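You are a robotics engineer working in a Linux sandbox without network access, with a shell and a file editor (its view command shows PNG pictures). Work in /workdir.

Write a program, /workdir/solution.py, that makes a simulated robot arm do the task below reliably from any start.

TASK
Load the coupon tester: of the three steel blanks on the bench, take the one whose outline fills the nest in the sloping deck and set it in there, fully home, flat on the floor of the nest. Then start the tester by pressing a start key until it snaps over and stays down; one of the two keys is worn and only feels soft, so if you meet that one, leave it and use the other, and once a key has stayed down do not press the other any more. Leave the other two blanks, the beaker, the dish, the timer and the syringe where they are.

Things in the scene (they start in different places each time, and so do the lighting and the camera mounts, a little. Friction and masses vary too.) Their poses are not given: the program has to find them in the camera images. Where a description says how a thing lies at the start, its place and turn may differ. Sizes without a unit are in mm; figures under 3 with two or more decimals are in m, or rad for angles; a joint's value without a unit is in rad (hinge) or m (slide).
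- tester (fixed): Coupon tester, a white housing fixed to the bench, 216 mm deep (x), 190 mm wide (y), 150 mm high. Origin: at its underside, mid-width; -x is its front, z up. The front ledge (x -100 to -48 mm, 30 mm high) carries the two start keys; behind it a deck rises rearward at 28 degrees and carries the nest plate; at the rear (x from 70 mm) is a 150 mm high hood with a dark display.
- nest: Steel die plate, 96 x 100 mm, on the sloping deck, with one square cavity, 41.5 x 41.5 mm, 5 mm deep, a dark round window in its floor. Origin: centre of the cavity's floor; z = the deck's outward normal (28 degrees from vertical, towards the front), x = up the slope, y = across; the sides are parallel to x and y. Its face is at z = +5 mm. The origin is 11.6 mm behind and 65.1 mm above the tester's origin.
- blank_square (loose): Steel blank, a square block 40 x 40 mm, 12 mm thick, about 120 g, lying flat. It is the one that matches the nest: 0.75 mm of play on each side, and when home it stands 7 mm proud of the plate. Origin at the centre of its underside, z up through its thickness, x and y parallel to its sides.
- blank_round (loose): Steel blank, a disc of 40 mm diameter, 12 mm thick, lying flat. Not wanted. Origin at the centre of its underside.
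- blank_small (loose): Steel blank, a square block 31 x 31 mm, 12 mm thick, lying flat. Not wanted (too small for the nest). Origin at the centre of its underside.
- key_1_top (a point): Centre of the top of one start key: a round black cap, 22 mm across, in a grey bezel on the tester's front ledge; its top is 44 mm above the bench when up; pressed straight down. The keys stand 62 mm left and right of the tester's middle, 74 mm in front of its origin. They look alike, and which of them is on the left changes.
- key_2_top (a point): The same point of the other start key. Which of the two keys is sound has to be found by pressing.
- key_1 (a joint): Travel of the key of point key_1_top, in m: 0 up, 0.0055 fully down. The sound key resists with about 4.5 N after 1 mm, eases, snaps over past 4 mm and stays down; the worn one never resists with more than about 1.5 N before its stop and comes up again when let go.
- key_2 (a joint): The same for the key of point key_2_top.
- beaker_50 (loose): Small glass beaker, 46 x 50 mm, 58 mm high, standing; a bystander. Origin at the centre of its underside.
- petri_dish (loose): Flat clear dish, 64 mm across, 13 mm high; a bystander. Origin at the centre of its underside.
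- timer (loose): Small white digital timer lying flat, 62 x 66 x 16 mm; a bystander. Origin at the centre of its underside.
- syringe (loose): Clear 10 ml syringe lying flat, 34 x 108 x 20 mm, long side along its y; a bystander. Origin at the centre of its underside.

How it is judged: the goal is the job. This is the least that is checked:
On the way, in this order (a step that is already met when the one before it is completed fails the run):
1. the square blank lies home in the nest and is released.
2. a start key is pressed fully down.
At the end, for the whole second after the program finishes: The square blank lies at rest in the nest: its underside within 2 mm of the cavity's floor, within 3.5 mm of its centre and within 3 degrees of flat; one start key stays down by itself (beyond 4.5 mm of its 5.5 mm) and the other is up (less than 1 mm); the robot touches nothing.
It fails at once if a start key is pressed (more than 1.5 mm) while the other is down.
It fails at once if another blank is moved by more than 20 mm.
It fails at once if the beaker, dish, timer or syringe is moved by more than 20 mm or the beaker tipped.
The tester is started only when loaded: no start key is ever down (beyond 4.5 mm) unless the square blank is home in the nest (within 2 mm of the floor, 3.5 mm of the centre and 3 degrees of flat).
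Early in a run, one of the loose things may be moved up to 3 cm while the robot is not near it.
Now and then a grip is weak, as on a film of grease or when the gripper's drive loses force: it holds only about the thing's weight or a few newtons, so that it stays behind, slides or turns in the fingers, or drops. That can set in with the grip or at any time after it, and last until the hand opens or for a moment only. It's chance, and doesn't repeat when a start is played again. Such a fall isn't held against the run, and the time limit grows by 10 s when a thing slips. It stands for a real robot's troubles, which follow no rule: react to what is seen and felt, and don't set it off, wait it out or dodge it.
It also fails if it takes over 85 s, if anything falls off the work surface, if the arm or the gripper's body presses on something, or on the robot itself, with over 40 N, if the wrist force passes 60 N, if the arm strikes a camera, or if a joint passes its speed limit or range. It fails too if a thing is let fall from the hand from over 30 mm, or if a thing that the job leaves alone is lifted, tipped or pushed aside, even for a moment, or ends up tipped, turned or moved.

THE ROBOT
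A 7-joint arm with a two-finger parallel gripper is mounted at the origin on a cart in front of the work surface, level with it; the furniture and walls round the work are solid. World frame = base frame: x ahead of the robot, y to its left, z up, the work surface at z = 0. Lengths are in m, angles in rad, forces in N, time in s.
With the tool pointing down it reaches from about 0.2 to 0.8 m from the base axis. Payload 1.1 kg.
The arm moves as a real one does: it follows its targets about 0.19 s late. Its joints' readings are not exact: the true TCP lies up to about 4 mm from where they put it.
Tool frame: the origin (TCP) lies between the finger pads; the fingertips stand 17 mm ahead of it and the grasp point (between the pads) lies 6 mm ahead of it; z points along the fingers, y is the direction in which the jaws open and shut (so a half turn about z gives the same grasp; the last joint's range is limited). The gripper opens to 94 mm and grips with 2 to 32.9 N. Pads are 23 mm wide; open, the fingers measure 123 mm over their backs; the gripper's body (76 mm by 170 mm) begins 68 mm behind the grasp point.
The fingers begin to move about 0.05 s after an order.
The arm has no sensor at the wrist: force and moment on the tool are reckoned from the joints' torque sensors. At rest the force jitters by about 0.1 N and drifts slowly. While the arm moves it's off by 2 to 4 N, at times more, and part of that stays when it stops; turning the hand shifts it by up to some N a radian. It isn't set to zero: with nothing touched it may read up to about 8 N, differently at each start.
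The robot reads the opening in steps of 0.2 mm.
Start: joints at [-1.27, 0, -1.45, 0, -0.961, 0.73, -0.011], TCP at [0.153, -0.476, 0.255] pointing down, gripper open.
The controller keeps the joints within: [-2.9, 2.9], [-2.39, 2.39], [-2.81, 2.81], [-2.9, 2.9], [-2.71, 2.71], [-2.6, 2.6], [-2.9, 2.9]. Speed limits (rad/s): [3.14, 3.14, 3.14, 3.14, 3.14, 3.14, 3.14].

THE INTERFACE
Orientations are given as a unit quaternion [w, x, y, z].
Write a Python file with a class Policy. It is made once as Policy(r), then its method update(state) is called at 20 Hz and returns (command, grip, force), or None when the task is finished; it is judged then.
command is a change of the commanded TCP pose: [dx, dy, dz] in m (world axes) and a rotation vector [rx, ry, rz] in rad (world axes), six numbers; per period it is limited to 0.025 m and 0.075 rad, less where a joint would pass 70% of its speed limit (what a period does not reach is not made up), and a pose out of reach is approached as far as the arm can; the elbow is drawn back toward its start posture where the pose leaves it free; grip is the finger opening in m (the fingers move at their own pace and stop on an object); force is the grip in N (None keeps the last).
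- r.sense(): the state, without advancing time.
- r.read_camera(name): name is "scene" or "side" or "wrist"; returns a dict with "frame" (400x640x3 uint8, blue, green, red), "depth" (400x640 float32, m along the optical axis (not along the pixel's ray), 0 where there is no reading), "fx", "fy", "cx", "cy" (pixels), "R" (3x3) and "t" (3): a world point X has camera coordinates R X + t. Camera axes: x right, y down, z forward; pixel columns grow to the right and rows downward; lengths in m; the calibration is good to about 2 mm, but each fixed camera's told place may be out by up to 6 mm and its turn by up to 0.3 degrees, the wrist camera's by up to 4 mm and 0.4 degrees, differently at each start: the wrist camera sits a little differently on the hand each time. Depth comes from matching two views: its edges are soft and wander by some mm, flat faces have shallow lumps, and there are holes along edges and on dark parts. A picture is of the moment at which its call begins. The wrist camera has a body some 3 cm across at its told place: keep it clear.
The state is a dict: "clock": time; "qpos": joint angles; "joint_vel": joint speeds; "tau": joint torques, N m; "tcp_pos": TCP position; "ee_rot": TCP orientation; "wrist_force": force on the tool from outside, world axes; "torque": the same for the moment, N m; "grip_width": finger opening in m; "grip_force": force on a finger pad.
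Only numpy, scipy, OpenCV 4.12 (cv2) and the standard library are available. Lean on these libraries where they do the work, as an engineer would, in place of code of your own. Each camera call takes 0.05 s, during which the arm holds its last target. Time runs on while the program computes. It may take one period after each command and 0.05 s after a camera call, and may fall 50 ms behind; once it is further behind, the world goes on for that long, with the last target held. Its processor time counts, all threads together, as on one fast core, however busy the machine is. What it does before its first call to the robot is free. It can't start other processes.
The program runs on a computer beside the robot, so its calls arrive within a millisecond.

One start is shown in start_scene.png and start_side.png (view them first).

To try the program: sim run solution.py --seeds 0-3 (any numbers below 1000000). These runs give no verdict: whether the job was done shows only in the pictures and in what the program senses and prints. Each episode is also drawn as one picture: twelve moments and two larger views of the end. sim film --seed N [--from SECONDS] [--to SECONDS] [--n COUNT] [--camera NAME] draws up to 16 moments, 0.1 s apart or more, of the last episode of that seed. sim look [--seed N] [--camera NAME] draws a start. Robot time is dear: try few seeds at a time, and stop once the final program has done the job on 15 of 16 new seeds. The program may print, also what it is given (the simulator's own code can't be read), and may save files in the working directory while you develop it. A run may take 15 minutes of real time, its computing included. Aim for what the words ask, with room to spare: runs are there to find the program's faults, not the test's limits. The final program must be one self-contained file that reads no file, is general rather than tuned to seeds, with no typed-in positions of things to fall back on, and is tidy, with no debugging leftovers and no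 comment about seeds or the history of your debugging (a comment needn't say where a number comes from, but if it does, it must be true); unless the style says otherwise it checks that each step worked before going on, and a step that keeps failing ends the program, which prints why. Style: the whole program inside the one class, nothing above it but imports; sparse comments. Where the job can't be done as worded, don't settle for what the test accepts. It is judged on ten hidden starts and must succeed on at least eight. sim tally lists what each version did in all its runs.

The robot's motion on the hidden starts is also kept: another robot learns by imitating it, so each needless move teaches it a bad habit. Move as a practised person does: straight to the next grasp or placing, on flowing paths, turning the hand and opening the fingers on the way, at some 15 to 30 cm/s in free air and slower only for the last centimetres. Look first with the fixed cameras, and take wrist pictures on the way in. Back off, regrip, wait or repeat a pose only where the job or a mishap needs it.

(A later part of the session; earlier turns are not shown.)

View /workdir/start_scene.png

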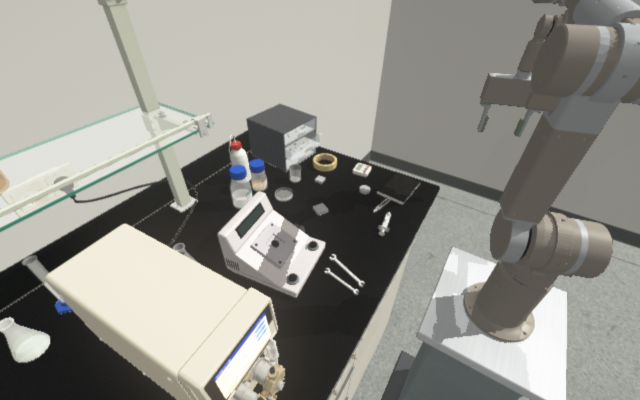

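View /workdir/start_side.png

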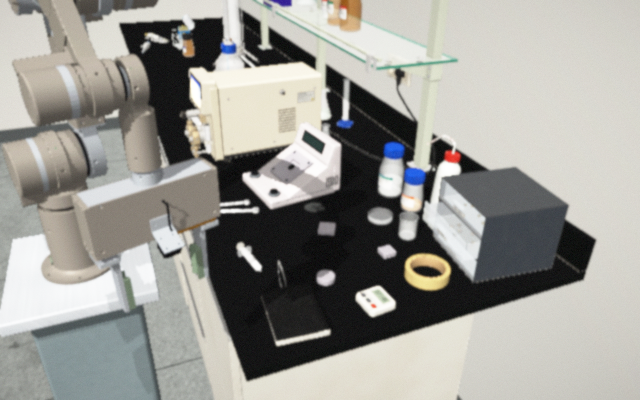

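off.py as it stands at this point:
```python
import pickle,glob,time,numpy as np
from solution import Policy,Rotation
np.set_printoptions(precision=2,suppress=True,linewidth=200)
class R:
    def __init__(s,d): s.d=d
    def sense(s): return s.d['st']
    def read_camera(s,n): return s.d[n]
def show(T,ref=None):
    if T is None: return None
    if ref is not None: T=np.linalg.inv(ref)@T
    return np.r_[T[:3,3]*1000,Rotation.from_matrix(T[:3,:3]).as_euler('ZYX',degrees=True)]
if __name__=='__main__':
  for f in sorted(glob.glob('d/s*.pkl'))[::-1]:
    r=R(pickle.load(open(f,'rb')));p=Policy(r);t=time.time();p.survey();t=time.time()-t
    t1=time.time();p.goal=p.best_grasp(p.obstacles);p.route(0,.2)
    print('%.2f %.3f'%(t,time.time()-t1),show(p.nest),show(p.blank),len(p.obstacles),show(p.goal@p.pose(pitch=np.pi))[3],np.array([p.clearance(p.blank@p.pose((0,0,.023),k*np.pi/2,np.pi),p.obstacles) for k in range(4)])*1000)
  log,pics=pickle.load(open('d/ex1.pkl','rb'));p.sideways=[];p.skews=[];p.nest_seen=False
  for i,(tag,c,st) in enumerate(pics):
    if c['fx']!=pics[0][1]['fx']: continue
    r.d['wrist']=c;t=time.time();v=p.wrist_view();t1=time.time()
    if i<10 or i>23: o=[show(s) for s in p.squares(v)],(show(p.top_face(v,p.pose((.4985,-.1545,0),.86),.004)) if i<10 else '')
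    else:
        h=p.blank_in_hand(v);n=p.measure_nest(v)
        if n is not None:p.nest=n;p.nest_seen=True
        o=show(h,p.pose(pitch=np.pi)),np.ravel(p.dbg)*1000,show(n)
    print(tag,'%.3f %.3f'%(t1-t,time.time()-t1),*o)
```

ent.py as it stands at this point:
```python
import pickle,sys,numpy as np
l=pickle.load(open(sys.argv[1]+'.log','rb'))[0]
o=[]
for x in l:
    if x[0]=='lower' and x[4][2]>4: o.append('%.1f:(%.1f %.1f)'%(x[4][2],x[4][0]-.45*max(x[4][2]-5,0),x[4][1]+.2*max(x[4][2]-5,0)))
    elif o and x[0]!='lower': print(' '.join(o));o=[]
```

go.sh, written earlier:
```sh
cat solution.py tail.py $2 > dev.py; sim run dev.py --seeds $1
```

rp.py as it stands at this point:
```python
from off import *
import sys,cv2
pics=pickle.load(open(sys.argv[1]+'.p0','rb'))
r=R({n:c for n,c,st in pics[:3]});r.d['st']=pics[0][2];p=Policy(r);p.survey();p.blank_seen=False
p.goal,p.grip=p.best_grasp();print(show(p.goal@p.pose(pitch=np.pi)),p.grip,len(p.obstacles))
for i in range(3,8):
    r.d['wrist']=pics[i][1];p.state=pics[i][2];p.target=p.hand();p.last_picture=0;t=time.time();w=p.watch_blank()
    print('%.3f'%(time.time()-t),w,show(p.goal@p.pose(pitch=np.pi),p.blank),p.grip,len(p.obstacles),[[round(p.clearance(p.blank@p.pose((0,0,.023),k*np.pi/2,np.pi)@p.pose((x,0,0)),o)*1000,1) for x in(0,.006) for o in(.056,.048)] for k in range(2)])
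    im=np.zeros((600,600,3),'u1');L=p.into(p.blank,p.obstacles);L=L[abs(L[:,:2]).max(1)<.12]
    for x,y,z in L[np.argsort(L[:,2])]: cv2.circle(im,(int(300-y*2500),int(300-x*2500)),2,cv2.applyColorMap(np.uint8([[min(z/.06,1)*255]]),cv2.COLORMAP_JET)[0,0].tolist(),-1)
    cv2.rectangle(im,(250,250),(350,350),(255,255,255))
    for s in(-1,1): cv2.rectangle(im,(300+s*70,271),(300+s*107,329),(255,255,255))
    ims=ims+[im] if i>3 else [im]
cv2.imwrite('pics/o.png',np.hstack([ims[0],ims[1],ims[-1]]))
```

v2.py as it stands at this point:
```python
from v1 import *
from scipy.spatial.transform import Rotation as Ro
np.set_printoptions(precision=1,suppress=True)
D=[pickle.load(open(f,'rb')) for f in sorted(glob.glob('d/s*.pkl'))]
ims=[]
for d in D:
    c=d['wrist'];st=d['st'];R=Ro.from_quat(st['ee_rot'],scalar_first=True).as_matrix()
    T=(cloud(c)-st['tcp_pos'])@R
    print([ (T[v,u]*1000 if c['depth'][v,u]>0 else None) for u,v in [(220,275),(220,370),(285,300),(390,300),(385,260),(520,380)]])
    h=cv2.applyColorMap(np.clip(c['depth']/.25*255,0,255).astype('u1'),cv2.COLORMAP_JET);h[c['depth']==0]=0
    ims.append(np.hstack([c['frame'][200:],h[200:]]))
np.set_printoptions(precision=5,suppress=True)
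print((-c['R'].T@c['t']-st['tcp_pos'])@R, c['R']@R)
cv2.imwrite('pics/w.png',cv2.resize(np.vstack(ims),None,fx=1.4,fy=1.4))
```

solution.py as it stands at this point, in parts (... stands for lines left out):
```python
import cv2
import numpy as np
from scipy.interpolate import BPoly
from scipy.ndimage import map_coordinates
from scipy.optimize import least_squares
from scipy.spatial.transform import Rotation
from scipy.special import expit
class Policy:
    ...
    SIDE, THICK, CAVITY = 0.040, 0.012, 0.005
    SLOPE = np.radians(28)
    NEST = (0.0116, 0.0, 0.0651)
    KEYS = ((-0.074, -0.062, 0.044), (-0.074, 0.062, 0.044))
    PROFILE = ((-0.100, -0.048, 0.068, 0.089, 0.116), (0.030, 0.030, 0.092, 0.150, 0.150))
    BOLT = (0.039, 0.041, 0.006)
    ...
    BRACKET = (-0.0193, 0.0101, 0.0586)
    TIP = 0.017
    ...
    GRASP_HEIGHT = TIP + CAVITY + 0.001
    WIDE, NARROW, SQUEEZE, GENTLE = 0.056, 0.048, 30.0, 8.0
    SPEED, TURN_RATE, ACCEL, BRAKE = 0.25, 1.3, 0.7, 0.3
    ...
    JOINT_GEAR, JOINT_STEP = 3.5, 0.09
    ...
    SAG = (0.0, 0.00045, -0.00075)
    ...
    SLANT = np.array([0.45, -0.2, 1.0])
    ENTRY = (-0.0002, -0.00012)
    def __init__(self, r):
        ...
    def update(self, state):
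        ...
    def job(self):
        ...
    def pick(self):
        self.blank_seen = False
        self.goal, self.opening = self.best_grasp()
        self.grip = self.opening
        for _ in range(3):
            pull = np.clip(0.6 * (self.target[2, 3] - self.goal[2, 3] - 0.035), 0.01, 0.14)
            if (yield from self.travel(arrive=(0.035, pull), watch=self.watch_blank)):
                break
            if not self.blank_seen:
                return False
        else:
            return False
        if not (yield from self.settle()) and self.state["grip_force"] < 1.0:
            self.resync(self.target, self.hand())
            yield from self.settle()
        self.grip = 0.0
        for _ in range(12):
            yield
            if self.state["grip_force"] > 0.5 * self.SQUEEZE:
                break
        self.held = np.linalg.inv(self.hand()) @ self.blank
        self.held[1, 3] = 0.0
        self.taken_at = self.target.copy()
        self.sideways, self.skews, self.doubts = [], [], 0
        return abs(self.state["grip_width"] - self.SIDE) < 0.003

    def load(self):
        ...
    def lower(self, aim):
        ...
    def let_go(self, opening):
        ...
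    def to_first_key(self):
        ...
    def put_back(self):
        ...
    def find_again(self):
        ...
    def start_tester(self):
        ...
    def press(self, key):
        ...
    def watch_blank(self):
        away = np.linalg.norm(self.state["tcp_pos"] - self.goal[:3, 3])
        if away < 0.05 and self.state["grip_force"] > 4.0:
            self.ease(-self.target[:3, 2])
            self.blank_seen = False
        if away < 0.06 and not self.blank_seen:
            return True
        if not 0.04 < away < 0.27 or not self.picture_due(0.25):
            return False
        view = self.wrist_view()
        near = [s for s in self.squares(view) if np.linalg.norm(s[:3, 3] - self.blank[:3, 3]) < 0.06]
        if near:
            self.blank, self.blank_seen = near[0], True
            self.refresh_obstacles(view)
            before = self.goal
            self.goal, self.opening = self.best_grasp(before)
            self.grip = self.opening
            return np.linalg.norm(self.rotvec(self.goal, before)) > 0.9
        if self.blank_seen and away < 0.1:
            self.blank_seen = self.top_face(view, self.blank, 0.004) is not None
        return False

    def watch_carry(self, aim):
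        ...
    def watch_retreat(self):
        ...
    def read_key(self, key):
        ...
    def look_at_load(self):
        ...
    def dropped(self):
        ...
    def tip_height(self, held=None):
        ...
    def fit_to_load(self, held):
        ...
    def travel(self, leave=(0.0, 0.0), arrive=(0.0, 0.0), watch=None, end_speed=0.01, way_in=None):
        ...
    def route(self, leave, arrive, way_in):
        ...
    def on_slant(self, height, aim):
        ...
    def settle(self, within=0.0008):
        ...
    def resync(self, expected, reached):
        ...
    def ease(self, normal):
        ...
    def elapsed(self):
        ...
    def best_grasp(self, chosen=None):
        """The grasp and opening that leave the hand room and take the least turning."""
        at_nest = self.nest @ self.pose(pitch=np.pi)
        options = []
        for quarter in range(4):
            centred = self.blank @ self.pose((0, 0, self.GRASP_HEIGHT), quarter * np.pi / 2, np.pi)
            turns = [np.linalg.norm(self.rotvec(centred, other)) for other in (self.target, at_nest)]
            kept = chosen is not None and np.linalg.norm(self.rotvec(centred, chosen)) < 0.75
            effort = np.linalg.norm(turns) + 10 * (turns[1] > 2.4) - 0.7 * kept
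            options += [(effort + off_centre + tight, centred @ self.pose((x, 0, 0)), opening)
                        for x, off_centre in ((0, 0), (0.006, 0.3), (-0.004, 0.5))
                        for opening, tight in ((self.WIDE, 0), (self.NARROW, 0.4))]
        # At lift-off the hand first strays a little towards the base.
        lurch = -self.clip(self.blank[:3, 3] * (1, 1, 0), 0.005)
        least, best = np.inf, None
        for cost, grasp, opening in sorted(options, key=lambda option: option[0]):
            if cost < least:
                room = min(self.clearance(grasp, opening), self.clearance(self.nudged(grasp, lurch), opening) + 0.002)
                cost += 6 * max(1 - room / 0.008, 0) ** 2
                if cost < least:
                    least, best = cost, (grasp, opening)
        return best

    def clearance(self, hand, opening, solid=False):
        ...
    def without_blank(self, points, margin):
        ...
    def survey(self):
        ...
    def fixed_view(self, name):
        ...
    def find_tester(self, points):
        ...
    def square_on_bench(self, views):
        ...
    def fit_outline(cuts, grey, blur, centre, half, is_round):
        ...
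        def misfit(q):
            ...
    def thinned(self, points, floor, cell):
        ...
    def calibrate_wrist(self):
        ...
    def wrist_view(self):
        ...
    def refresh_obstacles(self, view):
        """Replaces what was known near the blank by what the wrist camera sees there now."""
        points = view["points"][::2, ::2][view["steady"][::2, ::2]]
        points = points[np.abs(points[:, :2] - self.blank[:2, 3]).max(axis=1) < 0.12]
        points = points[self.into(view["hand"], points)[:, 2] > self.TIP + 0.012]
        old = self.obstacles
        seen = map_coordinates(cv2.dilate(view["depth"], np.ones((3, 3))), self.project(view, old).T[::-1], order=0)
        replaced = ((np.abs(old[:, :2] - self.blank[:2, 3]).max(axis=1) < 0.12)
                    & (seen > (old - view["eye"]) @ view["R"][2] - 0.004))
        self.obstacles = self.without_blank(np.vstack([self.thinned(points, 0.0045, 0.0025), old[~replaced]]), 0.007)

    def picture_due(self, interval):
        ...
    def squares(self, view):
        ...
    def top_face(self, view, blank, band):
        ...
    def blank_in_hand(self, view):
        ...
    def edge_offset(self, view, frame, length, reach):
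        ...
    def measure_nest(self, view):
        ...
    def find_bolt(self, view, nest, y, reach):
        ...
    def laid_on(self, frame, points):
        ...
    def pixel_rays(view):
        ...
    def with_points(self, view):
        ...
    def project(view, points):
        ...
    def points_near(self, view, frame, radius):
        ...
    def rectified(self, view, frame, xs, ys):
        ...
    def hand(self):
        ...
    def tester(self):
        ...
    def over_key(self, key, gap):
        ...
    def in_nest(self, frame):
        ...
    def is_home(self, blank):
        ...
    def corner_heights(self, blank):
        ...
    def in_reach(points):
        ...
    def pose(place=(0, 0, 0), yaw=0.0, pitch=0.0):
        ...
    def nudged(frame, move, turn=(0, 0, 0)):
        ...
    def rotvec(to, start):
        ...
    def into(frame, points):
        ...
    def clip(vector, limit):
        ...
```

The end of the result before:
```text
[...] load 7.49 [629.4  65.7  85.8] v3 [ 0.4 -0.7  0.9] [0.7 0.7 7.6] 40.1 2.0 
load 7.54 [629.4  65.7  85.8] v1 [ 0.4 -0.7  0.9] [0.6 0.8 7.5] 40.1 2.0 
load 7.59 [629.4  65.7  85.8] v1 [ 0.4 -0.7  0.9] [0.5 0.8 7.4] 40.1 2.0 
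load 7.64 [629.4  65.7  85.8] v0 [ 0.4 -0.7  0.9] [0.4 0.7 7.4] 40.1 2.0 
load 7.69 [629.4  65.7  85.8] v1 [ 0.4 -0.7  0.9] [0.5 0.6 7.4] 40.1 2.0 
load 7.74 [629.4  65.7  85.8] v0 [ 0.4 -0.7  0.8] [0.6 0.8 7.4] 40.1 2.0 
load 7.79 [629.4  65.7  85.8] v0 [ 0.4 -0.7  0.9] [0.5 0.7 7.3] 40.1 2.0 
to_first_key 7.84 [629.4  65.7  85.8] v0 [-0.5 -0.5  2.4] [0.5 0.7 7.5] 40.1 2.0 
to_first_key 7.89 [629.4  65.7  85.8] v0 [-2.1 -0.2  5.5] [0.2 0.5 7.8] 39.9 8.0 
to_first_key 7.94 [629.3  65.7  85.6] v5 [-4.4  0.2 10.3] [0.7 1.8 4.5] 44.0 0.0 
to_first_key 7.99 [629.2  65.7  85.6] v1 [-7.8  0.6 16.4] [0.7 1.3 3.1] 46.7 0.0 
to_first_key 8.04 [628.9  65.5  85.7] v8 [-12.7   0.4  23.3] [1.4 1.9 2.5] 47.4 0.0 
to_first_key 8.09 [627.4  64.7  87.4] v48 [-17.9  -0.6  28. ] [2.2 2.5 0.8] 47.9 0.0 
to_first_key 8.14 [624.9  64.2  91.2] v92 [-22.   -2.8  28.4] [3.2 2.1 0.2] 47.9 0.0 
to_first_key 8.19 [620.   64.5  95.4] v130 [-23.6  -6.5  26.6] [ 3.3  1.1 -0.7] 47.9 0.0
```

```bash
cd /workdir; cat > k2.py <<'E'
import pickle,numpy as np,sys
from scipy.spatial.transform import Rotation as Ro
np.set_printoptions(precision=2,suppress=True,linewidth=220)
l=pickle.load(open(sys.argv[1]+'.log','rb'))[0]
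for i,x in enumerate(l[:-1]):
    t=x[1]['clock']
    if float(sys.argv[2])<t<float(sys.argv[3]):
        R=Ro.from_quat(x[1]['ee_rot'],scalar_first=True)
        print('%.2f'%t,(x[1]['tcp_pos']*1000).round(1),x[1]['joint_vel'],(x[2][:3,3]*1000).round(1),np.degrees((Ro.from_matrix(x[2][:3,:3])*R.inv()).as_rotvec()).round(1),x[1]['wrist_force'].round(1))
E
python3 k2.py d/r20345_1863 4.3 5.6; echo;  python3 k2.py d/r20345_1863 10.5 11.4; echo; python3 k2.py d/r20217_1775 3.7 4.6
```

```text
4.31 [559.2  10.1  22.9] [ 0.  0. -0.  0.  0. -0. -0.] [558.9  10.1  22.5] [0.1 0.1 0. ] [1.3 0.  3. ]
4.36 [559.2  10.1  22.9] [ 0.  0. -0.  0. -0. -0. -0.] [558.9  10.1  22.5] [0.1 0.1 0. ] [ 1.1 -0.3  2.9]
4.41 [559.2  10.1  22.8] [ 0. -0. -0. -0.  0. -0. -0.] [559.3  10.3  29.8] [-16.7  -2.3  31.9] [ 0.9 -0.1  4.3]
4.51 [559.2  10.1  22.8] [-0. -0. -0.  0. -0.  0. -0.] [559.4  10.4  35.1] [-21.8  -3.   41.5] [ 0.9 -0.1  4.1]
4.56 [559.3  10.   22.9] [ 0.07 -0.   -0.01 -0.14  0.   -0.03 -0.15] [559.5  10.6  42.2] [-25.6  -3.6  48.8] [0.2 0.9 5.6]
4.61 [559.8   9.6  22.9] [ 0.2  -0.01 -0.01 -0.35  0.01 -0.04 -0.3 ] [559.6  11.5  50.9] [-27.9  -4.2  53.4] [-0.3  0.6 15.1]
4.66 [560.6   9.3  23.1] [ 0.3  -0.04 -0.05 -0.51  0.02 -0.09 -0.41] [559.6  13.6  61.3] [-28.7  -4.9  55.5] [ 1.2  1.5 17.3]
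4.71 [561.5   9.5  23.6] [ 0.37 -0.09 -0.11 -0.59  0.03 -0.12 -0.48] [559.6  17.3  72.6] [-28.1  -5.8  55.6] [ 1.4  3.6 14.7]
4.76 [561.9   9.8  24.5] [ 0.4  -0.13 -0.17 -0.66  0.01 -0.13 -0.53] [559.4  25.9  90. ] [-27.1  -8.3  56.4] [ 2.3  2.1 10. ]
4.86 [559.9   9.7  26.7] [ 0.36 -0.16 -0.23 -0.57 -0.   -0.1  -0.45] [559.2  31.   97.9] [-22.4  -9.   50.5] [ 3.5 -0.2  2.1]
4.91 [558.7  10.2  27.6] [ 0.31 -0.17 -0.23 -0.48  0.   -0.13 -0.45] [559.1  36.4 105.2] [-19.8 -10.1  48.1] [ 3.3 -1.1  0.8]
4.96 [558.1  10.9  29.2] [ 0.32 -0.24 -0.27 -0.51  0.   -0.18 -0.49] [559.   42.1 111.9] [-17.  -10.9  45.3] [1.8 0.3 0.3]
5.01 [557.9  11.7  32.1] [ 0.34 -0.32 -0.33 -0.54  0.   -0.22 -0.54] [558.9  48.  118.2] [-13.9 -11.5  42. ] [ 2.6 -0.5 -0.3]
5.06 [558.   13.   36.4] [ 0.35 -0.4  -0.37 -0.53 -0.   -0.26 -0.58] [558.7  54.1 124.2] [-10.6 -11.8  38.3] [ 3.4 -1.2  0.1]
5.11 [558.3  14.9  41.8] [ 0.35 -0.47 -0.41 -0.49 -0.   -0.29 -0.61] [558.6  60.5 129.8] [ -7.3 -11.9  34.4] [ 2.4 -0.4 -1.3]
5.16 [558.4  17.5  47.8] [ 0.33 -0.53 -0.44 -0.43  0.   -0.32 -0.63] [558.4  74.1 140.2] [ -1.8 -12.   29.7] [ 3.5  0.6 -0.1]
5.26 [558.5  24.2  61.4] [ 0.24 -0.52 -0.38 -0.25 -0.   -0.26 -0.52] [558.3  81.4 145. ] [  2.3 -10.3  22.7] [ 2.9 -0.3  0.4]
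5.31 [558.5  27.5  67.5] [ 0.18 -0.46 -0.32 -0.14 -0.   -0.26 -0.53] [558.2  89.1 149.5] [ 5.  -9.8 19.4] [ 3.4 -1.5 -0. ]
5.36 [558.5  31.4  73.3] [ 0.14 -0.5  -0.33 -0.02  0.   -0.28 -0.6 ] [558.1  97.3 153.7] [ 7.3 -9.4 16.3] [ 3.1 -0.6  0.2]
5.41 [558.5  35.8  80.1] [ 0.11 -0.57 -0.33  0.   -0.   -0.29 -0.67] [557.9 106.1 157.6] [ 9.4 -8.7 13.1] [ 3.8 -0.5  1.3]
5.46 [558.8  40.7  88.4] [ 0.07 -0.62 -0.3   0.2  -0.   -0.29 -0.71] [557.8 115.7 161. ] [11.2 -7.9 10.1] [ 3.3 -0.5  0.6]
5.51 [558.9  47.9  97.5] [ 0.04 -0.63 -0.25  0.4   0.   -0.28 -0.71] [557.6 137.5 165.2] [13.4 -7.1  6.9] [ 3.  -0.7  0.7]

10.51 [569.8  55.8  22.9] [-0.01  0.   -0.   -0.02  0.   -0.   -0.  ] [569.6  54.7  22.4] [ 0.   0.1 -0. ] [-0.1 -0.2  3.6]
10.56 [569.9  55.2  22.8] [-0.01  0.    0.   -0.01 -0.    0.   -0.  ] [569.8  54.7  29.6] [-16.7  -2.2  31.8] [-0.3  0.1  3.9]
10.66 [569.9  54.7  22.8] [-0. -0. -0. -0.  0.  0. -0.] [569.9  54.7  34.9] [-21.7  -2.9  41.4] [-0.1  0.9  4.9]
10.71 [570.1  53.9  22.8] [ 0.    0.    0.   -0.13  0.   -0.02 -0.15] [570.   54.8  41.9] [-25.6  -3.4  48.9] [-0.2  1.9  3.9]
10.76 [570.6  51.   22.9] [ 0.12 -0.   -0.01 -0.37  0.   -0.03 -0.31] [569.9  55.4  50.7] [-27.9  -4.   54. ] [-0.2  2.1  7.4]
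10.81 [571.2  49.   23. ] [ 0.26 -0.   -0.02 -0.51  0.02 -0.04 -0.42] [569.7  56.9  61.1] [-28.7  -4.8  56.8] [-1.1  2.4 12.6]
10.86 [572.1  48.3  23.4] [ 0.34 -0.04 -0.06 -0.6   0.01 -0.07 -0.5 ] [569.4  59.8  73. ] [-28.1  -5.8  58.1] [-0.8  2.  13. ]
10.91 [572.6  48.1  24.2] [ 0.39 -0.08 -0.12 -0.66  0.   -0.1  -0.55] [568.3  67.2  93.2] [-26.6  -8.8  61.4] [1.6 2.9 9.3]
11.01 [571.1  47.9  26.2] [ 0.34 -0.13 -0.19 -0.56 -0.   -0.07 -0.47] [567.7  71.8 102.5] [-21.9  -9.5  56.9] [0.9 2.2 1.5]
11.06 [570.   48.3  27.1] [ 0.29 -0.15 -0.2  -0.46  0.   -0.11 -0.49] [567.   77.  111.3] [-19.1 -10.6  56. ] [ 0.3 -0.8 -0.8]
11.11 [569.5  48.9  28.7] [ 0.3  -0.22 -0.25 -0.48 -0.   -0.16 -0.56] [566.2  82.6 119.6] [-16.2 -11.5  54.7] [ 1.3  1.4 -1.3]
11.16 [569.4  49.6  31.7] [ 0.31 -0.31 -0.31 -0.5   0.   -0.21 -0.63] [565.4  88.8 127.5] [-13.1 -12.1  52.9] [ 0.7  0.6 -1.4]
11.21 [569.4  50.5  35.9] [ 0.31 -0.39 -0.36 -0.48 -0.   -0.25 -0.69] [564.6  95.5 135. ] [-10.  -12.4  50.6] [ 1.  -0.5 -0.6]
11.26 [569.4  52.1  41.1] [ 0.29 -0.46 -0.4  -0.43  0.   -0.29 -0.75] [563.6 102.7 142.1] [ -6.9 -12.4  48.1] [ 1.7 -0.6  0.2]
11.31 [569.3  54.1  46.9] [ 0.27 -0.51 -0.43 -0.36  0.   -0.32 -0.8 ] [561.8 119.4 154.8] [ -2.3 -12.5  46.3] [ 0.8 -0.6 -0.2]

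3.74 [ 576.9 -185.9   22.8] [-0.  0. -0. -0. -0. -0. -0.] [ 576.5 -185.8   22.3] [ 0.1  0.1 -0. ] [-1.5  2.1  1.5]
3.79 [ 576.9 -185.8   22.7] [0. 0. 0. 0. 0. 0. 0.] [ 577.1 -185.6   29.7] [-16.6   1.1  31.5] [-1.7  2.   2.5]
3.89 [ 576.9 -185.9   22.7] [-0. -0.  0. -0.  0. -0.  0.] [ 577.2 -185.6   35. ] [-21.6   1.4  40.9] [-1.6  2.   2.4]
3.94 [ 577.  -186.    22.7] [ 0.06 -0.01 -0.01 -0.12  0.   -0.04 -0.16] [ 577.4 -185.4   42.1] [-25.5   1.7  48.2] [-2.4  4.   6.4]
3.99 [ 577.5 -186.4   22.7] [ 0.18 -0.03 -0.04 -0.33  0.02 -0.08 -0.34] [ 577.5 -184.4   50.8] [-27.9   1.5  52.7] [-4.7  4.4 20. ]
4.04 [ 578.4 -186.9   23. ] [ 0.27 -0.1  -0.14 -0.49  0.04 -0.17 -0.45] [ 577.6 -181.9   61.1] [-28.8   1.1  54.7] [-2.   4.5 16.1]
4.09 [ 579.2 -187.    23.5] [ 0.33 -0.15 -0.21 -0.57  0.05 -0.21 -0.53] [ 577.7 -177.6   72.4] [-28.5   0.2  54.7] [-0.9  4.9 12.8]
4.14 [ 579.6 -186.7   24.4] [ 0.36 -0.2  -0.27 -0.64  0.03 -0.22 -0.59] [ 577.8 -167.9   89.5] [-28.1  -2.3  55.2] [-0.8  4.  10.5]
4.24 [ 577.2 -186.1   26.5] [ 0.31 -0.22 -0.31 -0.56 -0.   -0.18 -0.49] [ 577.9 -162.2   97.2] [-23.8  -4.   49.2] [-1.1  2.2  1.4]
4.29 [ 575.7 -185.2   27.4] [ 0.27 -0.22 -0.3  -0.46 -0.   -0.21 -0.49] [ 578.  -156.3  104.1] [-21.5  -5.6  46.6] [-1.3  1.2 -1.7]
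4.34 [ 574.7 -184.2   28.7] [ 0.28 -0.29 -0.36 -0.48  0.   -0.27 -0.53] [ 578.1 -150.2  110.6] [-19.   -7.   43.7] [-1.6  2.  -3. ]
4.39 [ 574.1 -183.2   31.4] [ 0.3  -0.38 -0.42 -0.51  0.   -0.31 -0.57] [ 578.2 -143.9  116.5] [-16.1  -8.3  40.3] [-2.9  1.2 -4.1]
4.44 [ 573.9 -181.8   35.5] [ 0.31 -0.47 -0.48 -0.5   0.02 -0.35 -0.61] [ 578.3 -137.4  122.1] [-13.1  -9.2  36.4] [-3.3  0.3 -4.2]
4.49 [ 574.2 -179.7   40.9] [ 0.3  -0.53 -0.52 -0.46  0.02 -0.38 -0.63] [ 578.4 -130.8  127.3] [ -9.9 -10.   32.3] [-1.7  0.5 -4. ]
4.54 [ 574.5 -176.9   47. ] [ 0.28 -0.59 -0.55 -0.39  0.02 -0.4  -0.66] [ 578.8 -116.9  137.1] [ -4.7 -11.3  27.3] [-2.   1.4 -2.3]
```

```bash
cd /workdir; python3 - <<'E'
s=open('solution.py').read()
a='''        self.held = np.linalg.inv(self.hand()) @ self.blank
        self.held[1, 3] = 0.0
'''
assert a in s
s=s.replace(a,'''        self.held = self.pose(self.into(self.hand(), self.blank[:3, 3]) * (1, 0, 1), pitch=np.pi)
''')
open('solution.py','w').write(s)
E
cat > rp.py <<'E'
from off import *
import sys,cv2
pics=pickle.load(open(sys.argv[1]+'.p0','rb'))
r=R({n:c for n,c,st in pics[:3]});r.d['st']=pics[0][2];p=Policy(r);p.survey();p.blank_seen=False
p.goal,p.grip=p.best_grasp();print(show(p.goal@p.pose(pitch=np.pi)),p.grip,len(p.obstacles));ims=[]
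for i,(n,c,st) in enumerate(pics):
    if not float(sys.argv[2])<st['clock']<float(sys.argv[3]): continue
    r.d['wrist']=c;p.state=st;p.target=p.hand();p.last_picture=0;t=time.time()
    if not ims and float(sys.argv[2])>4:
        v=p.wrist_view();p.blank=p.squares(v)[0];p.refresh_obstacles(v);p.goal,p.grip=p.best_grasp()
    w=p.watch_blank()
    print('%.2f %.3f'%(st['clock'],time.time()-t),w,show(p.goal@p.pose(pitch=np.pi))[:4],p.grip,[[round(float(p.clearance(p.blank@p.pose((0,0,.023),k*np.pi/2,np.pi)@p.pose((x,0,0)),o))*1000) for x in(0,.006) for o in(.056,.048)] for k in range(4)])
    im=np.zeros((500,500,3),'u1');L=p.into(p.blank,p.obstacles);L=L[abs(L[:,:2]).max(1)<.12]
    for x,y,z in L[np.argsort(L[:,2])]: cv2.circle(im,(int(250-y*2000),int(250-x*2000)),2,cv2.applyColorMap(np.uint8([[min(z/.15,1)*255]]),cv2.COLORMAP_JET)[0,0].tolist(),-1)
    cv2.rectangle(im,(210,210),(290,290),(255,255,255));ims.append(im)
cv2.imwrite(sys.argv[4],np.hstack([ims[0],ims[2],ims[3],ims[-1]]))
E
python3 rp.py d/r20156_1749 1 3.6 pics/o.png; python3 rp.py d/r20345_1863 6.9 8.7 pics/w.png; python3 -c "
import cv2,numpy as np;cv2.imwrite('pics/o.png',np.vstack([cv2.imread('pics/o.png'),cv2.imread('pics/w.png')]))"
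```

View /workdir/pics/o.png

```text
[557.02 -39.68  23.   -76.54  -0.     0.  ] 0.056 11880
2.08 0.033 False [557.02 -39.68  23.   -76.54] 0.056 [[15, 17, 16, 19], [8, 8, 8, 8], [15, 17, 12, 14], [8, 8, 8, 8]]
2.33 0.020 False [557.02 -39.68  23.   -76.54] 0.056 [[15, 17, 16, 19], [8, 8, 8, 8], [15, 17, 12, 14], [8, 8, 8, 8]]
2.58 0.020 False [557.02 -39.68  23.   -76.54] 0.056 [[15, 17, 16, 19], [8, 8, 8, 8], [15, 17, 12, 14], [8, 8, 8, 8]]
2.83 0.039 True [578.84 -48.39  22.56  14.57] 0.056 [[14, 15, 15, 15], [2, 2, 6, 6], [16, 17, 12, 15], [2, 2, 1, 1]]
3.08 0.035 False [578.91 -48.62  22.46  12.95] 0.056 [[15, 16, 17, 18], [13, 13, 13, 13], [16, 16, 12, 16], [13, 13, 13, 13]]
3.33 0.038 False [579.26 -48.65  22.4   13.41] 0.056 [[15, 15, 17, 17], [13, 13, 13, 13], [16, 17, 12, 16], [13, 13, 13, 13]]
3.58 0.039 False [579.28 -48.72  22.32  13.66] 0.056 [[15, 15, 17, 17], [13, 13, 13, 13], [16, 18, 14, 18], [13, 13, 13, 13]]
[544.9    7.36  23.   -48.01  -0.    -0.  ] 0.056 11982
7.06 0.048 False [570.43  56.08  24.1   15.84] 0.048 [[-1, 1, -1, 1], [-7, -7, -3, -3], [-1, 1, -5, -4], [-7, -7, -9, -9]]
7.31 0.084 False [564.46  54.29  24.11  16.75] 0.048 [[-2, 2, 0, 2], [-9, -9, -3, -3], [-2, 2, -4, -4], [-9, -9, -9, -9]]
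7.56 0.047 False [564.16  54.    23.9   16.52] 0.048 [[0, 2, 0, 3], [-8, -8, -3, -3], [0, 2, -3, -3], [-8, -8, -9, -9]]
7.81 0.045 False [564.38  53.53  23.26  15.73] 0.048 [[-1, 2, -1, 3], [-5, -5, 0, 0], [-1, 2, -2, 2], [-5, -5, -7, -7]]
8.11 0.055 True [570.5   54.8   22.69 -74.6 ] 0.056 [[-3, 0, -2, 1], [9, 9, 9, 9], [-3, 0, -4, 0], [9, 9, 8, 8]]
8.36 0.045 False [570.35  54.68  22.47 -73.97] 0.056 [[-3, 1, -2, 1], [10, 10, 10, 10], [-3, 1, -4, 0], [10, 10, 9, 9]]
8.61 0.071 False [570.14  54.44  22.49 -73.88] 0.056 [[-3, 1, -2, 1], [10, 10, 10, 10], [-3, 1, -3, 0], [10, 10, 9, 9]]
```

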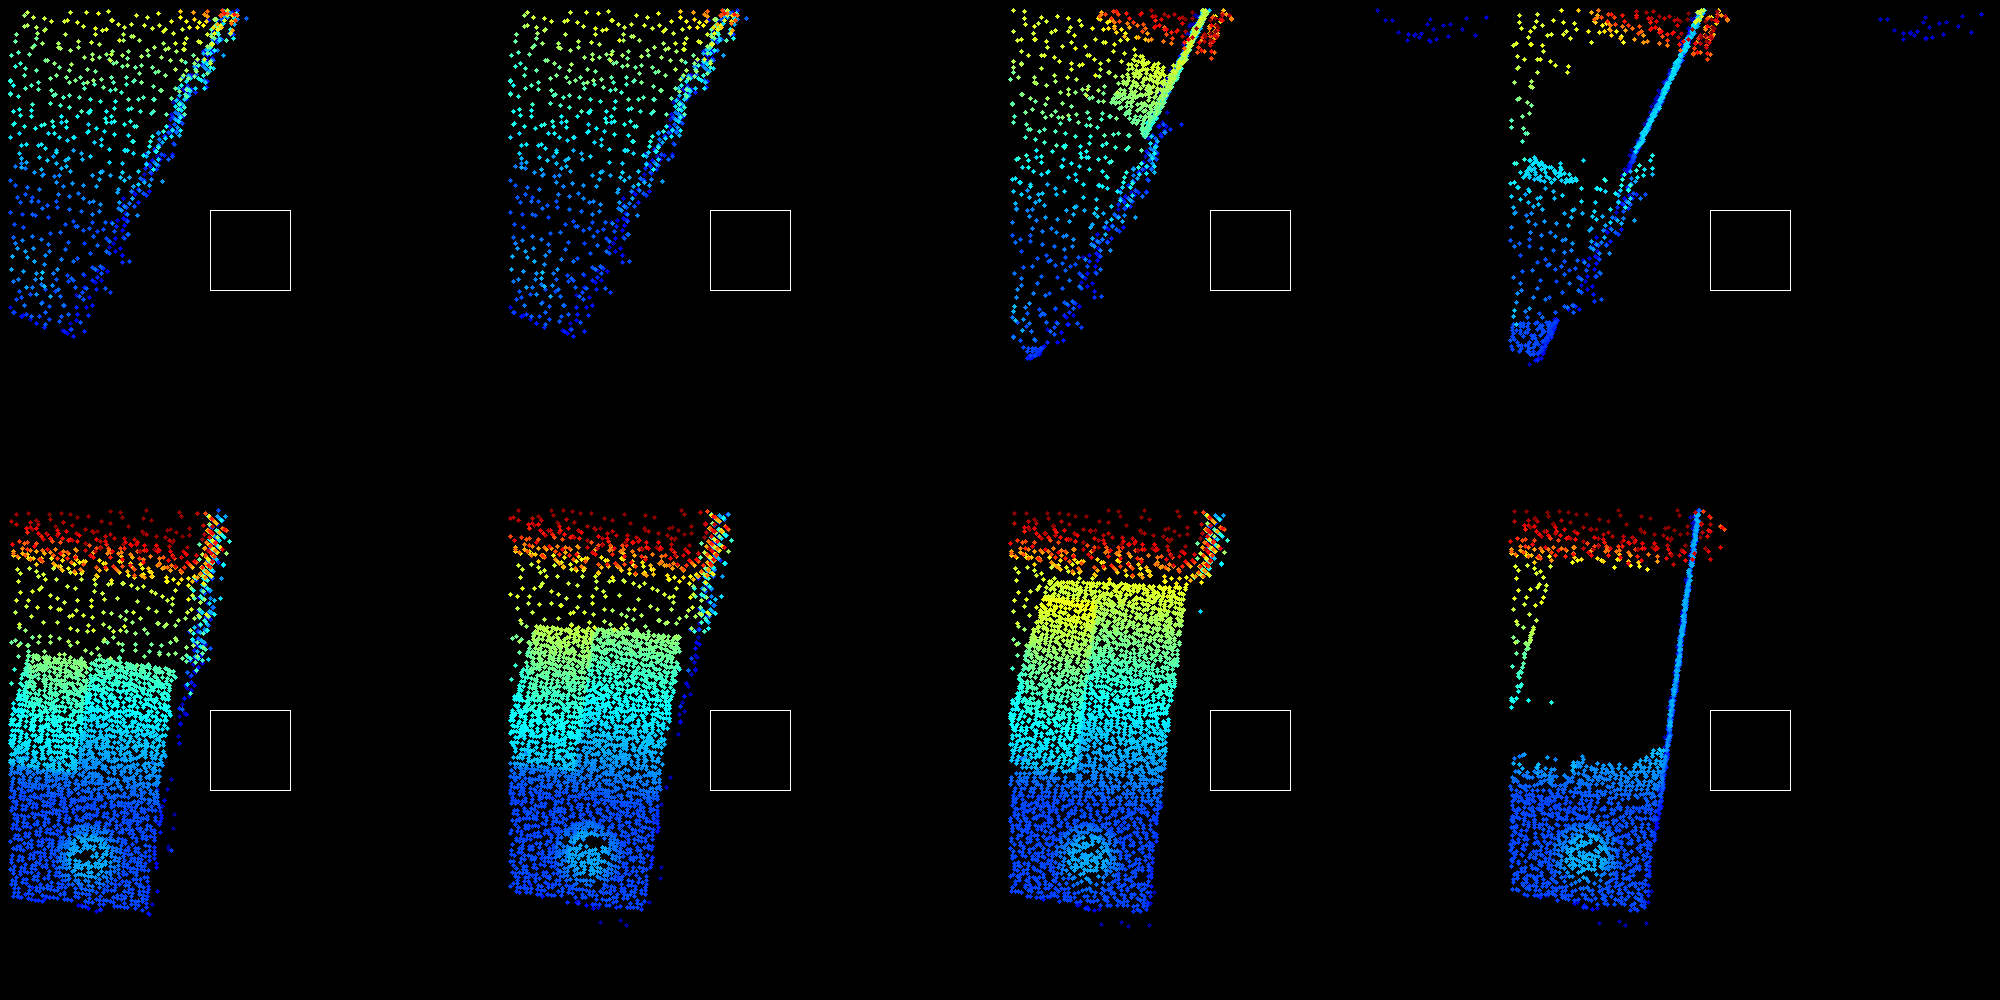

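```bash
cd /workdir; python3 - <<'E'
s=open('solution.py').read()
def rep(a,b):
    global s
    assert s.count(a)==1,(a,s.count(a));s=s.replace(a,b)
rep('''        points = points[self.into(view["hand"], points)[:, 2] > self.TIP + 0.012]
''','''        x, y, z = self.into(view["hand"], points).T
        fingers = (np.abs(x) < 0.025) & (np.abs(y) < 0.07) & (z < self.TIP + 0.012)
        points = points[~fingers & (z > -0.045)]
''')
rep("effort = np.linalg.norm(turns) +","effort = np.hypot(0.6 * turns[0], turns[1]) +")
rep("cost += 6 * max(1 - room / 0.008, 0) ** 2","cost += 6 * max(1 - room / 0.008, 0) ** 2 + 0.8 * max(1 - room / 0.025, 0)")
rep('''        if away < 0.05 and self.state["grip_force"] > 4.0:
''','''        if away > 0.06:
            self.free_force = self.state["wrist_force"]
        elif self.state["grip_force"] > 4.0 or np.linalg.norm(self.state["wrist_force"] - self.free_force) > 14.0:
''')
rep("        self.blank_seen = False\n        self.goal, self.opening","        self.blank_seen, self.free_force = False, self.state[\"wrist_force\"]\n        self.goal, self.opening")
open('solution.py','w').write(s)
E
python3 rp.py d/r20156_1749 1 3.6 pics/o.png; python3 rp.py d/r20345_1863 6.9 8.7 pics/w.png; python3 rp.py d/r19647_1505 1 3.6 pics/o.png; sh go.sh 11-16 | tee d/out.txt | cut -c1-175;  for n in $(grep -o 'd/r[0-9_]*' d/out.txt); do python3 ent.py $n; done
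```

```text
[557.02 -39.68  23.    13.46  -0.     0.  ] 0.056 11880
2.08 0.035 False [557.02 -39.68  23.    13.46] 0.056 [[15, 17, 16, 19], [8, 8, 8, 8], [15, 17, 12, 14], [8, 8, 8, 8]]
2.33 0.021 False [557.02 -39.68  23.    13.46] 0.056 [[15, 17, 16, 19], [8, 8, 8, 8], [15, 17, 12, 14], [8, 8, 8, 8]]
2.58 0.025 False [557.02 -39.68  23.    13.46] 0.056 [[15, 17, 16, 19], [8, 8, 8, 8], [15, 17, 12, 14], [8, 8, 8, 8]]
2.83 0.055 False [578.84 -48.39  22.56  14.57] 0.056 [[14, 15, 15, 15], [2, 2, 6, 6], [16, 17, 12, 15], [2, 2, 1, 1]]
3.08 0.042 False [578.91 -48.62  22.46  12.95] 0.056 [[15, 16, 17, 18], [3, 3, 7, 7], [16, 16, 12, 16], [3, 3, 0, 0]]
3.33 0.045 False [579.26 -48.65  22.4   13.41] 0.056 [[15, 15, 17, 17], [3, 3, 5, 5], [16, 17, 12, 16], [3, 3, 1, 1]]
3.58 0.038 False [579.28 -48.72  22.32  13.66] 0.056 [[15, 15, 17, 17], [3, 3, 6, 6], [16, 18, 14, 18], [3, 3, 0, 0]]
[544.9    7.36  23.   -48.01  -0.    -0.  ] 0.056 11982
7.06 0.053 False [570.43  56.08  24.1   15.84] 0.048 [[-1, 1, -1, 1], [-7, -7, -3, -3], [-1, 1, -5, -4], [-7, -7, -9, -9]]
7.31 0.053 False [564.46  54.29  24.11  16.75] 0.048 [[-2, 2, 0, 2], [-9, -9, -3, -3], [-2, 2, -4, -4], [-9, -9, -9, -9]]
7.56 0.071 False [564.16  54.    23.9   16.52] 0.048 [[0, 2, 0, 3], [-8, -8, -3, -3], [0, 2, -3, -3], [-8, -8, -9, -9]]
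7.81 0.080 False [564.38  53.53  23.26  15.73] 0.048 [[-1, 2, -1, 3], [-5, -5, 0, 0], [-1, 2, -2, 2], [-5, -5, -7, -7]]
8.11 0.062 False [564.72  53.21  22.69  15.4 ] 0.048 [[-3, 0, -2, 1], [-4, -4, -1, -1], [-3, 0, -4, 0], [-4, -4, -7, -7]]
8.36 0.077 False [564.58  53.02  22.47  16.03] 0.048 [[-3, 1, -2, 1], [-5, -5, -1, -1], [-3, 1, -4, 0], [-5, -5, -7, -7]]
8.61 0.055 False [564.37  52.77  22.49  16.12] 0.048 [[-3, 1, -2, 1], [-4, -4, 0, 0], [-3, 1, -3, 0], [-4, -4, -6, -6]]
[ 664.62 -130.56   23.    -35.     -0.     -0.  ] 0.056 11900
2.21 0.073 False [ 661.6  -130.44   22.88  -35.36] 0.056 [[20, 21, 25, 26], [21, 21, 23, 27], [20, 21, 15, 16], [21, 21, 16, 16]]
2.46 0.044 False [ 680.44 -136.41   22.92  -34.36] 0.048 [[0, 2, 4, 6], [2, 4, 0, 3], [0, 2, -3, -1], [2, 4, 3, 6]]
2.71 0.045 False [ 680.96 -135.91   22.62  -35.39] 0.048 [[0, 2, 3, 5], [1, 5, -1, 3], [0, 2, -3, -1], [1, 5, 3, 6]]
2.96 0.045 False [ 681.62 -136.09   22.42  -35.18] 0.048 [[2, 3, 5, 6], [1, 4, -1, 2], [2, 3, -2, -1], [1, 4, 3, 6]]
3.21 0.044 False [ 681.76 -135.77   22.23  -34.48] 0.048 [[1, 2, 4, 6], [1, 4, 0, 3], [1, 2, -2, -1], [1, 4, 3, 6]]
seed 11: ran (14.39 s, 0.19 s of it while the program computed)
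  peaks (forces smoothed over 0.04 s; joint_speed as a share of its limit): {'wrist_N': 10.92, 'joint_speed': 0.23}
  printed:
    survey 0.29 [505.31, -253.23, 0.0, 35.46, 0.0, 0.0]
    0.0-3.4 pick True [510.96, -254.28, -0.37, 35.06, 0.0, 0.0] w 39.4 open 0.056 room 17.5 mount [0.9, 2.1, 1.6]
    5.5-7.0 lower  rim [0.16, -0.03] [-0.68, 0.84, 0.13, 0.13, 0.17, -0.37] held [-1.55, -0.67, -23.6, 0.15, -0.11, -0.44] 5 7
    3.4-7.1 load True nest [552.11, 28.64, 65.78, -12.83, -28.41, -0.47] coarse [-3.32, -7.67, 0.96, -0.72, 0.41, 0.08]
       home check [0.06, 0.04, 0.03, -0.0, -0.31, 0.21]
    7.1-8.5 to_first_key True
    8.5-9.8 press False
    11.1-12.3 press True
    The tester is loaded and started.
    end 13.1 key_down True d/r22101_2078
seed 12: ran (12.33 s, 0.13 s of it while the program computed)
  peaks (forces smoothed over 0.04 s; joint_speed as a share of its limit): {'wrist_N': 8.24, 'joint_speed': 0.23}
  printed:
    survey 0.28 [589.9, -69.79, 0.0, 42.53, 0.0, 0.0]
    0.0-4.1 pick True [580.31, -58.45, 0.15, 41.66, 0.0, 0.0] w 39.4 open 0.056 room 54.8 mount [0.3, -1.0, -3.5]
    6.2-7.6 lower  rim [0.08, -0.01] [-0.77, 0.65, 0.05, 0.2, 0.09, 0.03] held [-1.79, 0.32, -24.03, 0.18, 0.13, 0.47] 5 7
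    4.1-7.8 load True nest [647.66, 196.7, 65.33, -8.62, -28.56, 0.15] coarse [-1.04, -6.71, 0.32, -0.72, 0.55, -0.54]
       home check [0.03, -0.07, 0.19, 0.0, -0.14, -0.31]
    7.8-9.1 to_first_key True
    9.1-10.3 press True
    The tester is loaded and started.
    end 11.0 key_down True d/r22092_2080
seed 13: ran (11.97 s, 0.17 s of it while the program computed)
  peaks (forces smoothed over 0.04 s; joint_speed as a share of its limit): {'wrist_N': 12.52, 'joint_speed': 0.26}
  printed:
    survey 0.33 [531.92, -120.1, 0.0, -4.83, 0.0, 0.0]
    0.0-4.0 pick True [534.35, -149.23, -0.41, -4.16, 0.0, 0.0] w 39.4 open 0.056 room 10.3 mount [2.0, 0.5, -2.4]
    5.8-7.2 lower  rim [0.15, -0.05] [-0.95, 0.58, 0.35, 0.1, 0.7, -0.18] held [-1.54, -0.51, -23.66, -0.16, -0.21, -0.25] 3 7
    4.0-7.4 load True nest [626.49, 88.46, 65.61, -6.22, -28.83, -0.29] coarse [-5.38, -5.48, 2.35, -0.6, 0.83, -0.04]
       home check [-0.0, -0.07, 0.16, -0.0, 0.02, -0.33]
    7.4-8.7 to_first_key True
    8.7-9.9 press True
    The tester is loaded and started.
    end 10.7 key_down True d/r22093_2081
seed 14: ran (15.27 s, 0.17 s of it while the program computed)
  peaks (forces smoothed over 0.04 s; joint_speed as a share of its limit): {'wrist_N': 11.23, 'joint_speed': 0.24}
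  printed:
    survey 0.33 [572.72, -322.37, 0.0, 47.36, 0.0, 0.0]
    0.0-3.6 pick True [575.78, -328.4, -1.08, -42.92, 0.0, 0.0] w 39.6 open 0.056 room 35.4 mount [1.3, 1.5, -0.8]
    6.6-8.0 lower  rim [0.17, -0.1] [-0.67, 0.43, 0.07, 0.08, 0.12, 0.01] held [-2.05, 0.3, -23.4, 0.16, 0.21, 0.3] 6 7
    3.6-8.1 load True nest [549.08, 214.87, 65.53, 10.88, -28.31, 0.06] coarse [-2.43, -3.31, 0.83, -0.58, 0.31, -0.37]
       home check [-0.01, 0.02, -0.07, 0.0, 0.03, 0.12]
    8.1-9.5 to_first_key True
    9.5-10.8 press False
    12.1-13.2 press True
    The tester is loaded and started.
    end 14.0 key_down True d/r22097_2084
seed 15: ran (14.44 s, 0.14 s of it while the program computed)
  peaks (forces smoothed over 0.04 s; joint_speed as a share of its limit): {'wrist_N': 8.59, 'joint_speed': 0.24}
  printed:
    survey 0.29 [504.33, -152.96, 0.0, 45.0, 0.0, 0.0]
    0.0-3.6 pick True [513.38, -154.0, -0.34, -44.63, 0.0, 0.0] w 39.4 open 0.056 room 24.3 mount [-3.1, -0.7, -3.1]
    5.7-7.2 lower  rim [0.16, 0.01] [-0.53, 0.59, -0.06, 0.24, -0.26, -0.11] held [-1.25, 0.13, -23.57, 0.52, 0.1, 0.15] 5 7
    3.6-7.3 load True nest [636.71, 136.87, 65.07, -12.46, -28.12, 0.18] coarse [-4.18, -4.68, 2.28, -0.11, 0.12, -0.24]
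       home check [0.02, 0.03, 0.05, -0.0, -0.11, 0.14]
    7.3-8.7 to_first_key True
    8.7-9.9 press False
    11.2-12.4 press True
    The tester is loaded and started.
    end 13.1 key_down True d/r22138_2112
seed 16: ran (12.95 s, 0.15 s of it while the program computed)
  peaks (forces smoothed over 0.04 s; joint_speed as a share of its limit): {'wrist_N': 7.73, 'joint_speed': 0.26}
  printed:
    survey 0.30 [521.68, -279.5, 0.0, 27.55, 0.0, 0.0]
    0.0-3.5 pick True [517.26, -302.82, -0.4, 28.54, 0.0, 0.0] w 39.4 open 0.056 room 21.9 mount [-0.6, 2.0, -2.1]
    6.5-8.2 lower  rim [0.31, 0.09] [-0.8, 0.76, -0.06, 0.26, 0.17, 0.14] held [-1.95, -0.26, -23.69, -0.01, -0.05, -0.23] 6 9
    3.5-8.3 load True nest [510.25, 259.53, 65.59, -3.77, -28.08, -0.01] coarse [0.68, -10.91, -0.91, 0.26, 0.08, 0.14]
       home check [0.19, -0.05, 0.03, 0.0, -0.9, -0.23]
    8.3-9.7 to_first_key True
    9.7-10.9 press True
    The tester is loaded and started.
    end 11.7 key_down True d/r22130_2115
seed 11 drawn, picture: /workdir/pics/film_26_11.png
seed 12 drawn, picture: /workdir/pics/film_26_12.png
seed 13 drawn, picture: /workdir/pics/film_26_13.png
seed 14 drawn, picture: /workdir/pics/film_26_14.png
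seed 15 drawn, picture: /workdir/pics/film_26_15.png
seed 16 drawn, picture: /workdir/pics/film_26_16.png
6 run
42.2:(0.8 -1.1) 36.8:(0.4 -0.8) 32.0:(-0.0 -0.7) 24.3:(0.1 0.1) 21.2:(0.0 0.1) 18.8:(-0.1 0.1) 16.5:(0.1 0.1) 12.7:(0.1 -0.2) 11.3:(-0.0 -0.3) 10.3:(-0.1 -0.3) 9.4:(0.1 -0.2) 8.6:(0.1 -0.1) 7.8:(0.1 -0.1) 7.1:(0.1 -0.0) 6.5:(0.1 -0.0) 5.9:(0.1 -0.0) 5.3:(0.1 -0.1) 4.8:(0.2 -0.0) 4.2:(0.0 0.1)
38.3:(0.4 -1.3) 34.9:(1.6 -0.2) 31.9:(2.4 0.8) 25.6:(2.9 1.2) 22.3:(2.2 0.8) 19.6:(1.4 0.3) 17.1:(1.1 0.2) 13.1:(0.5 0.3) 11.6:(0.2 0.2) 10.5:(0.1 0.2) 9.6:(0.2 0.2) 8.7:(0.2 0.2) 7.9:(0.2 0.1) 7.2:(0.1 0.1) 6.6:(0.1 0.0) 6.0:(0.1 0.0) 5.3:(0.1 -0.0) 4.8:(0.1 -0.0) 4.1:(-0.1 0.1)
39.1:(2.5 0.9) 34.6:(2.6 1.0) 30.7:(1.8 0.8) 24.3:(1.7 -0.1) 21.5:(1.3 -0.3) 19.1:(1.0 -0.4) 16.8:(0.9 -0.3) 13.0:(0.3 -0.1) 11.5:(-0.0 -0.1) 10.5:(-0.1 -0.1) 9.6:(0.0 0.0) 8.7:(0.1 0.1) 7.9:(0.1 0.0) 7.2:(0.1 0.0) 6.5:(0.0 0.0) 5.9:(0.1 -0.0) 5.3:(0.1 -0.1) 4.8:(0.1 -0.1) 4.1:(-0.1 0.0)
42.1:(1.1 -0.7) 36.6:(0.5 -0.4) 31.9:(-0.2 -0.3) 24.5:(-0.3 -0.2) 21.4:(-0.2 -0.1) 19.0:(-0.3 -0.2) 16.7:(-0.0 -0.1) 12.7:(0.2 -0.2) 11.3:(0.0 -0.3) 10.2:(-0.0 -0.2) 9.3:(0.1 -0.2) 8.5:(0.2 -0.1) 7.8:(0.1 -0.1) 7.1:(0.1 -0.1) 6.5:(0.1 -0.0) 5.9:(0.1 -0.1) 5.3:(0.1 -0.1) 4.7:(0.2 -0.1) 4.2:(0.1 -0.0)
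42.6:(-1.7 -0.3) 38.3:(-0.1 0.7) 34.3:(1.3 1.3) 30.7:(2.6 1.9) 23.7:(2.9 2.9) 20.4:(2.0 2.2) 17.7:(1.3 1.7) 13.5:(0.9 1.0) 11.9:(0.6 0.6) 10.7:(0.4 0.3) 9.7:(0.4 0.3) 8.8:(0.3 0.2) 8.0:(0.3 0.1) 7.2:(0.2 0.1) 6.6:(0.1 0.1) 6.0:(0.1 0.1) 5.4:(0.2 0.0) 4.8:(0.2 0.0) 4.2:(-0.1 0.1)
31.6:(-1.7 -4.1) 26.8:(-1.2 -2.3) 25.2:(-0.7 -1.4) 23.6:(-0.1 -0.7) 21.7:(0.7 0.1) 19.4:(1.4 0.9) 17.4:(1.9 1.4) 14.4:(2.6 2.2) 13.3:(2.8 2.4) 12.1:(2.6 2.2) 10.9:(2.0 1.8) 9.6:(1.5 1.3) 8.6:(1.0 0.9) 7.7:(0.7 0.6) 7.2:(0.5 0.4) 6.8:(0.4 0.3) 6.6:(0.3 0.2) 6.3:(0.3 0.2) 6.0:(0.3 0.2) 5.6:(0.3 0.2) 5.1:(0.3 0.1) 4.6:(0.1 0.2) 4.0:(-0.1 0.3)
```

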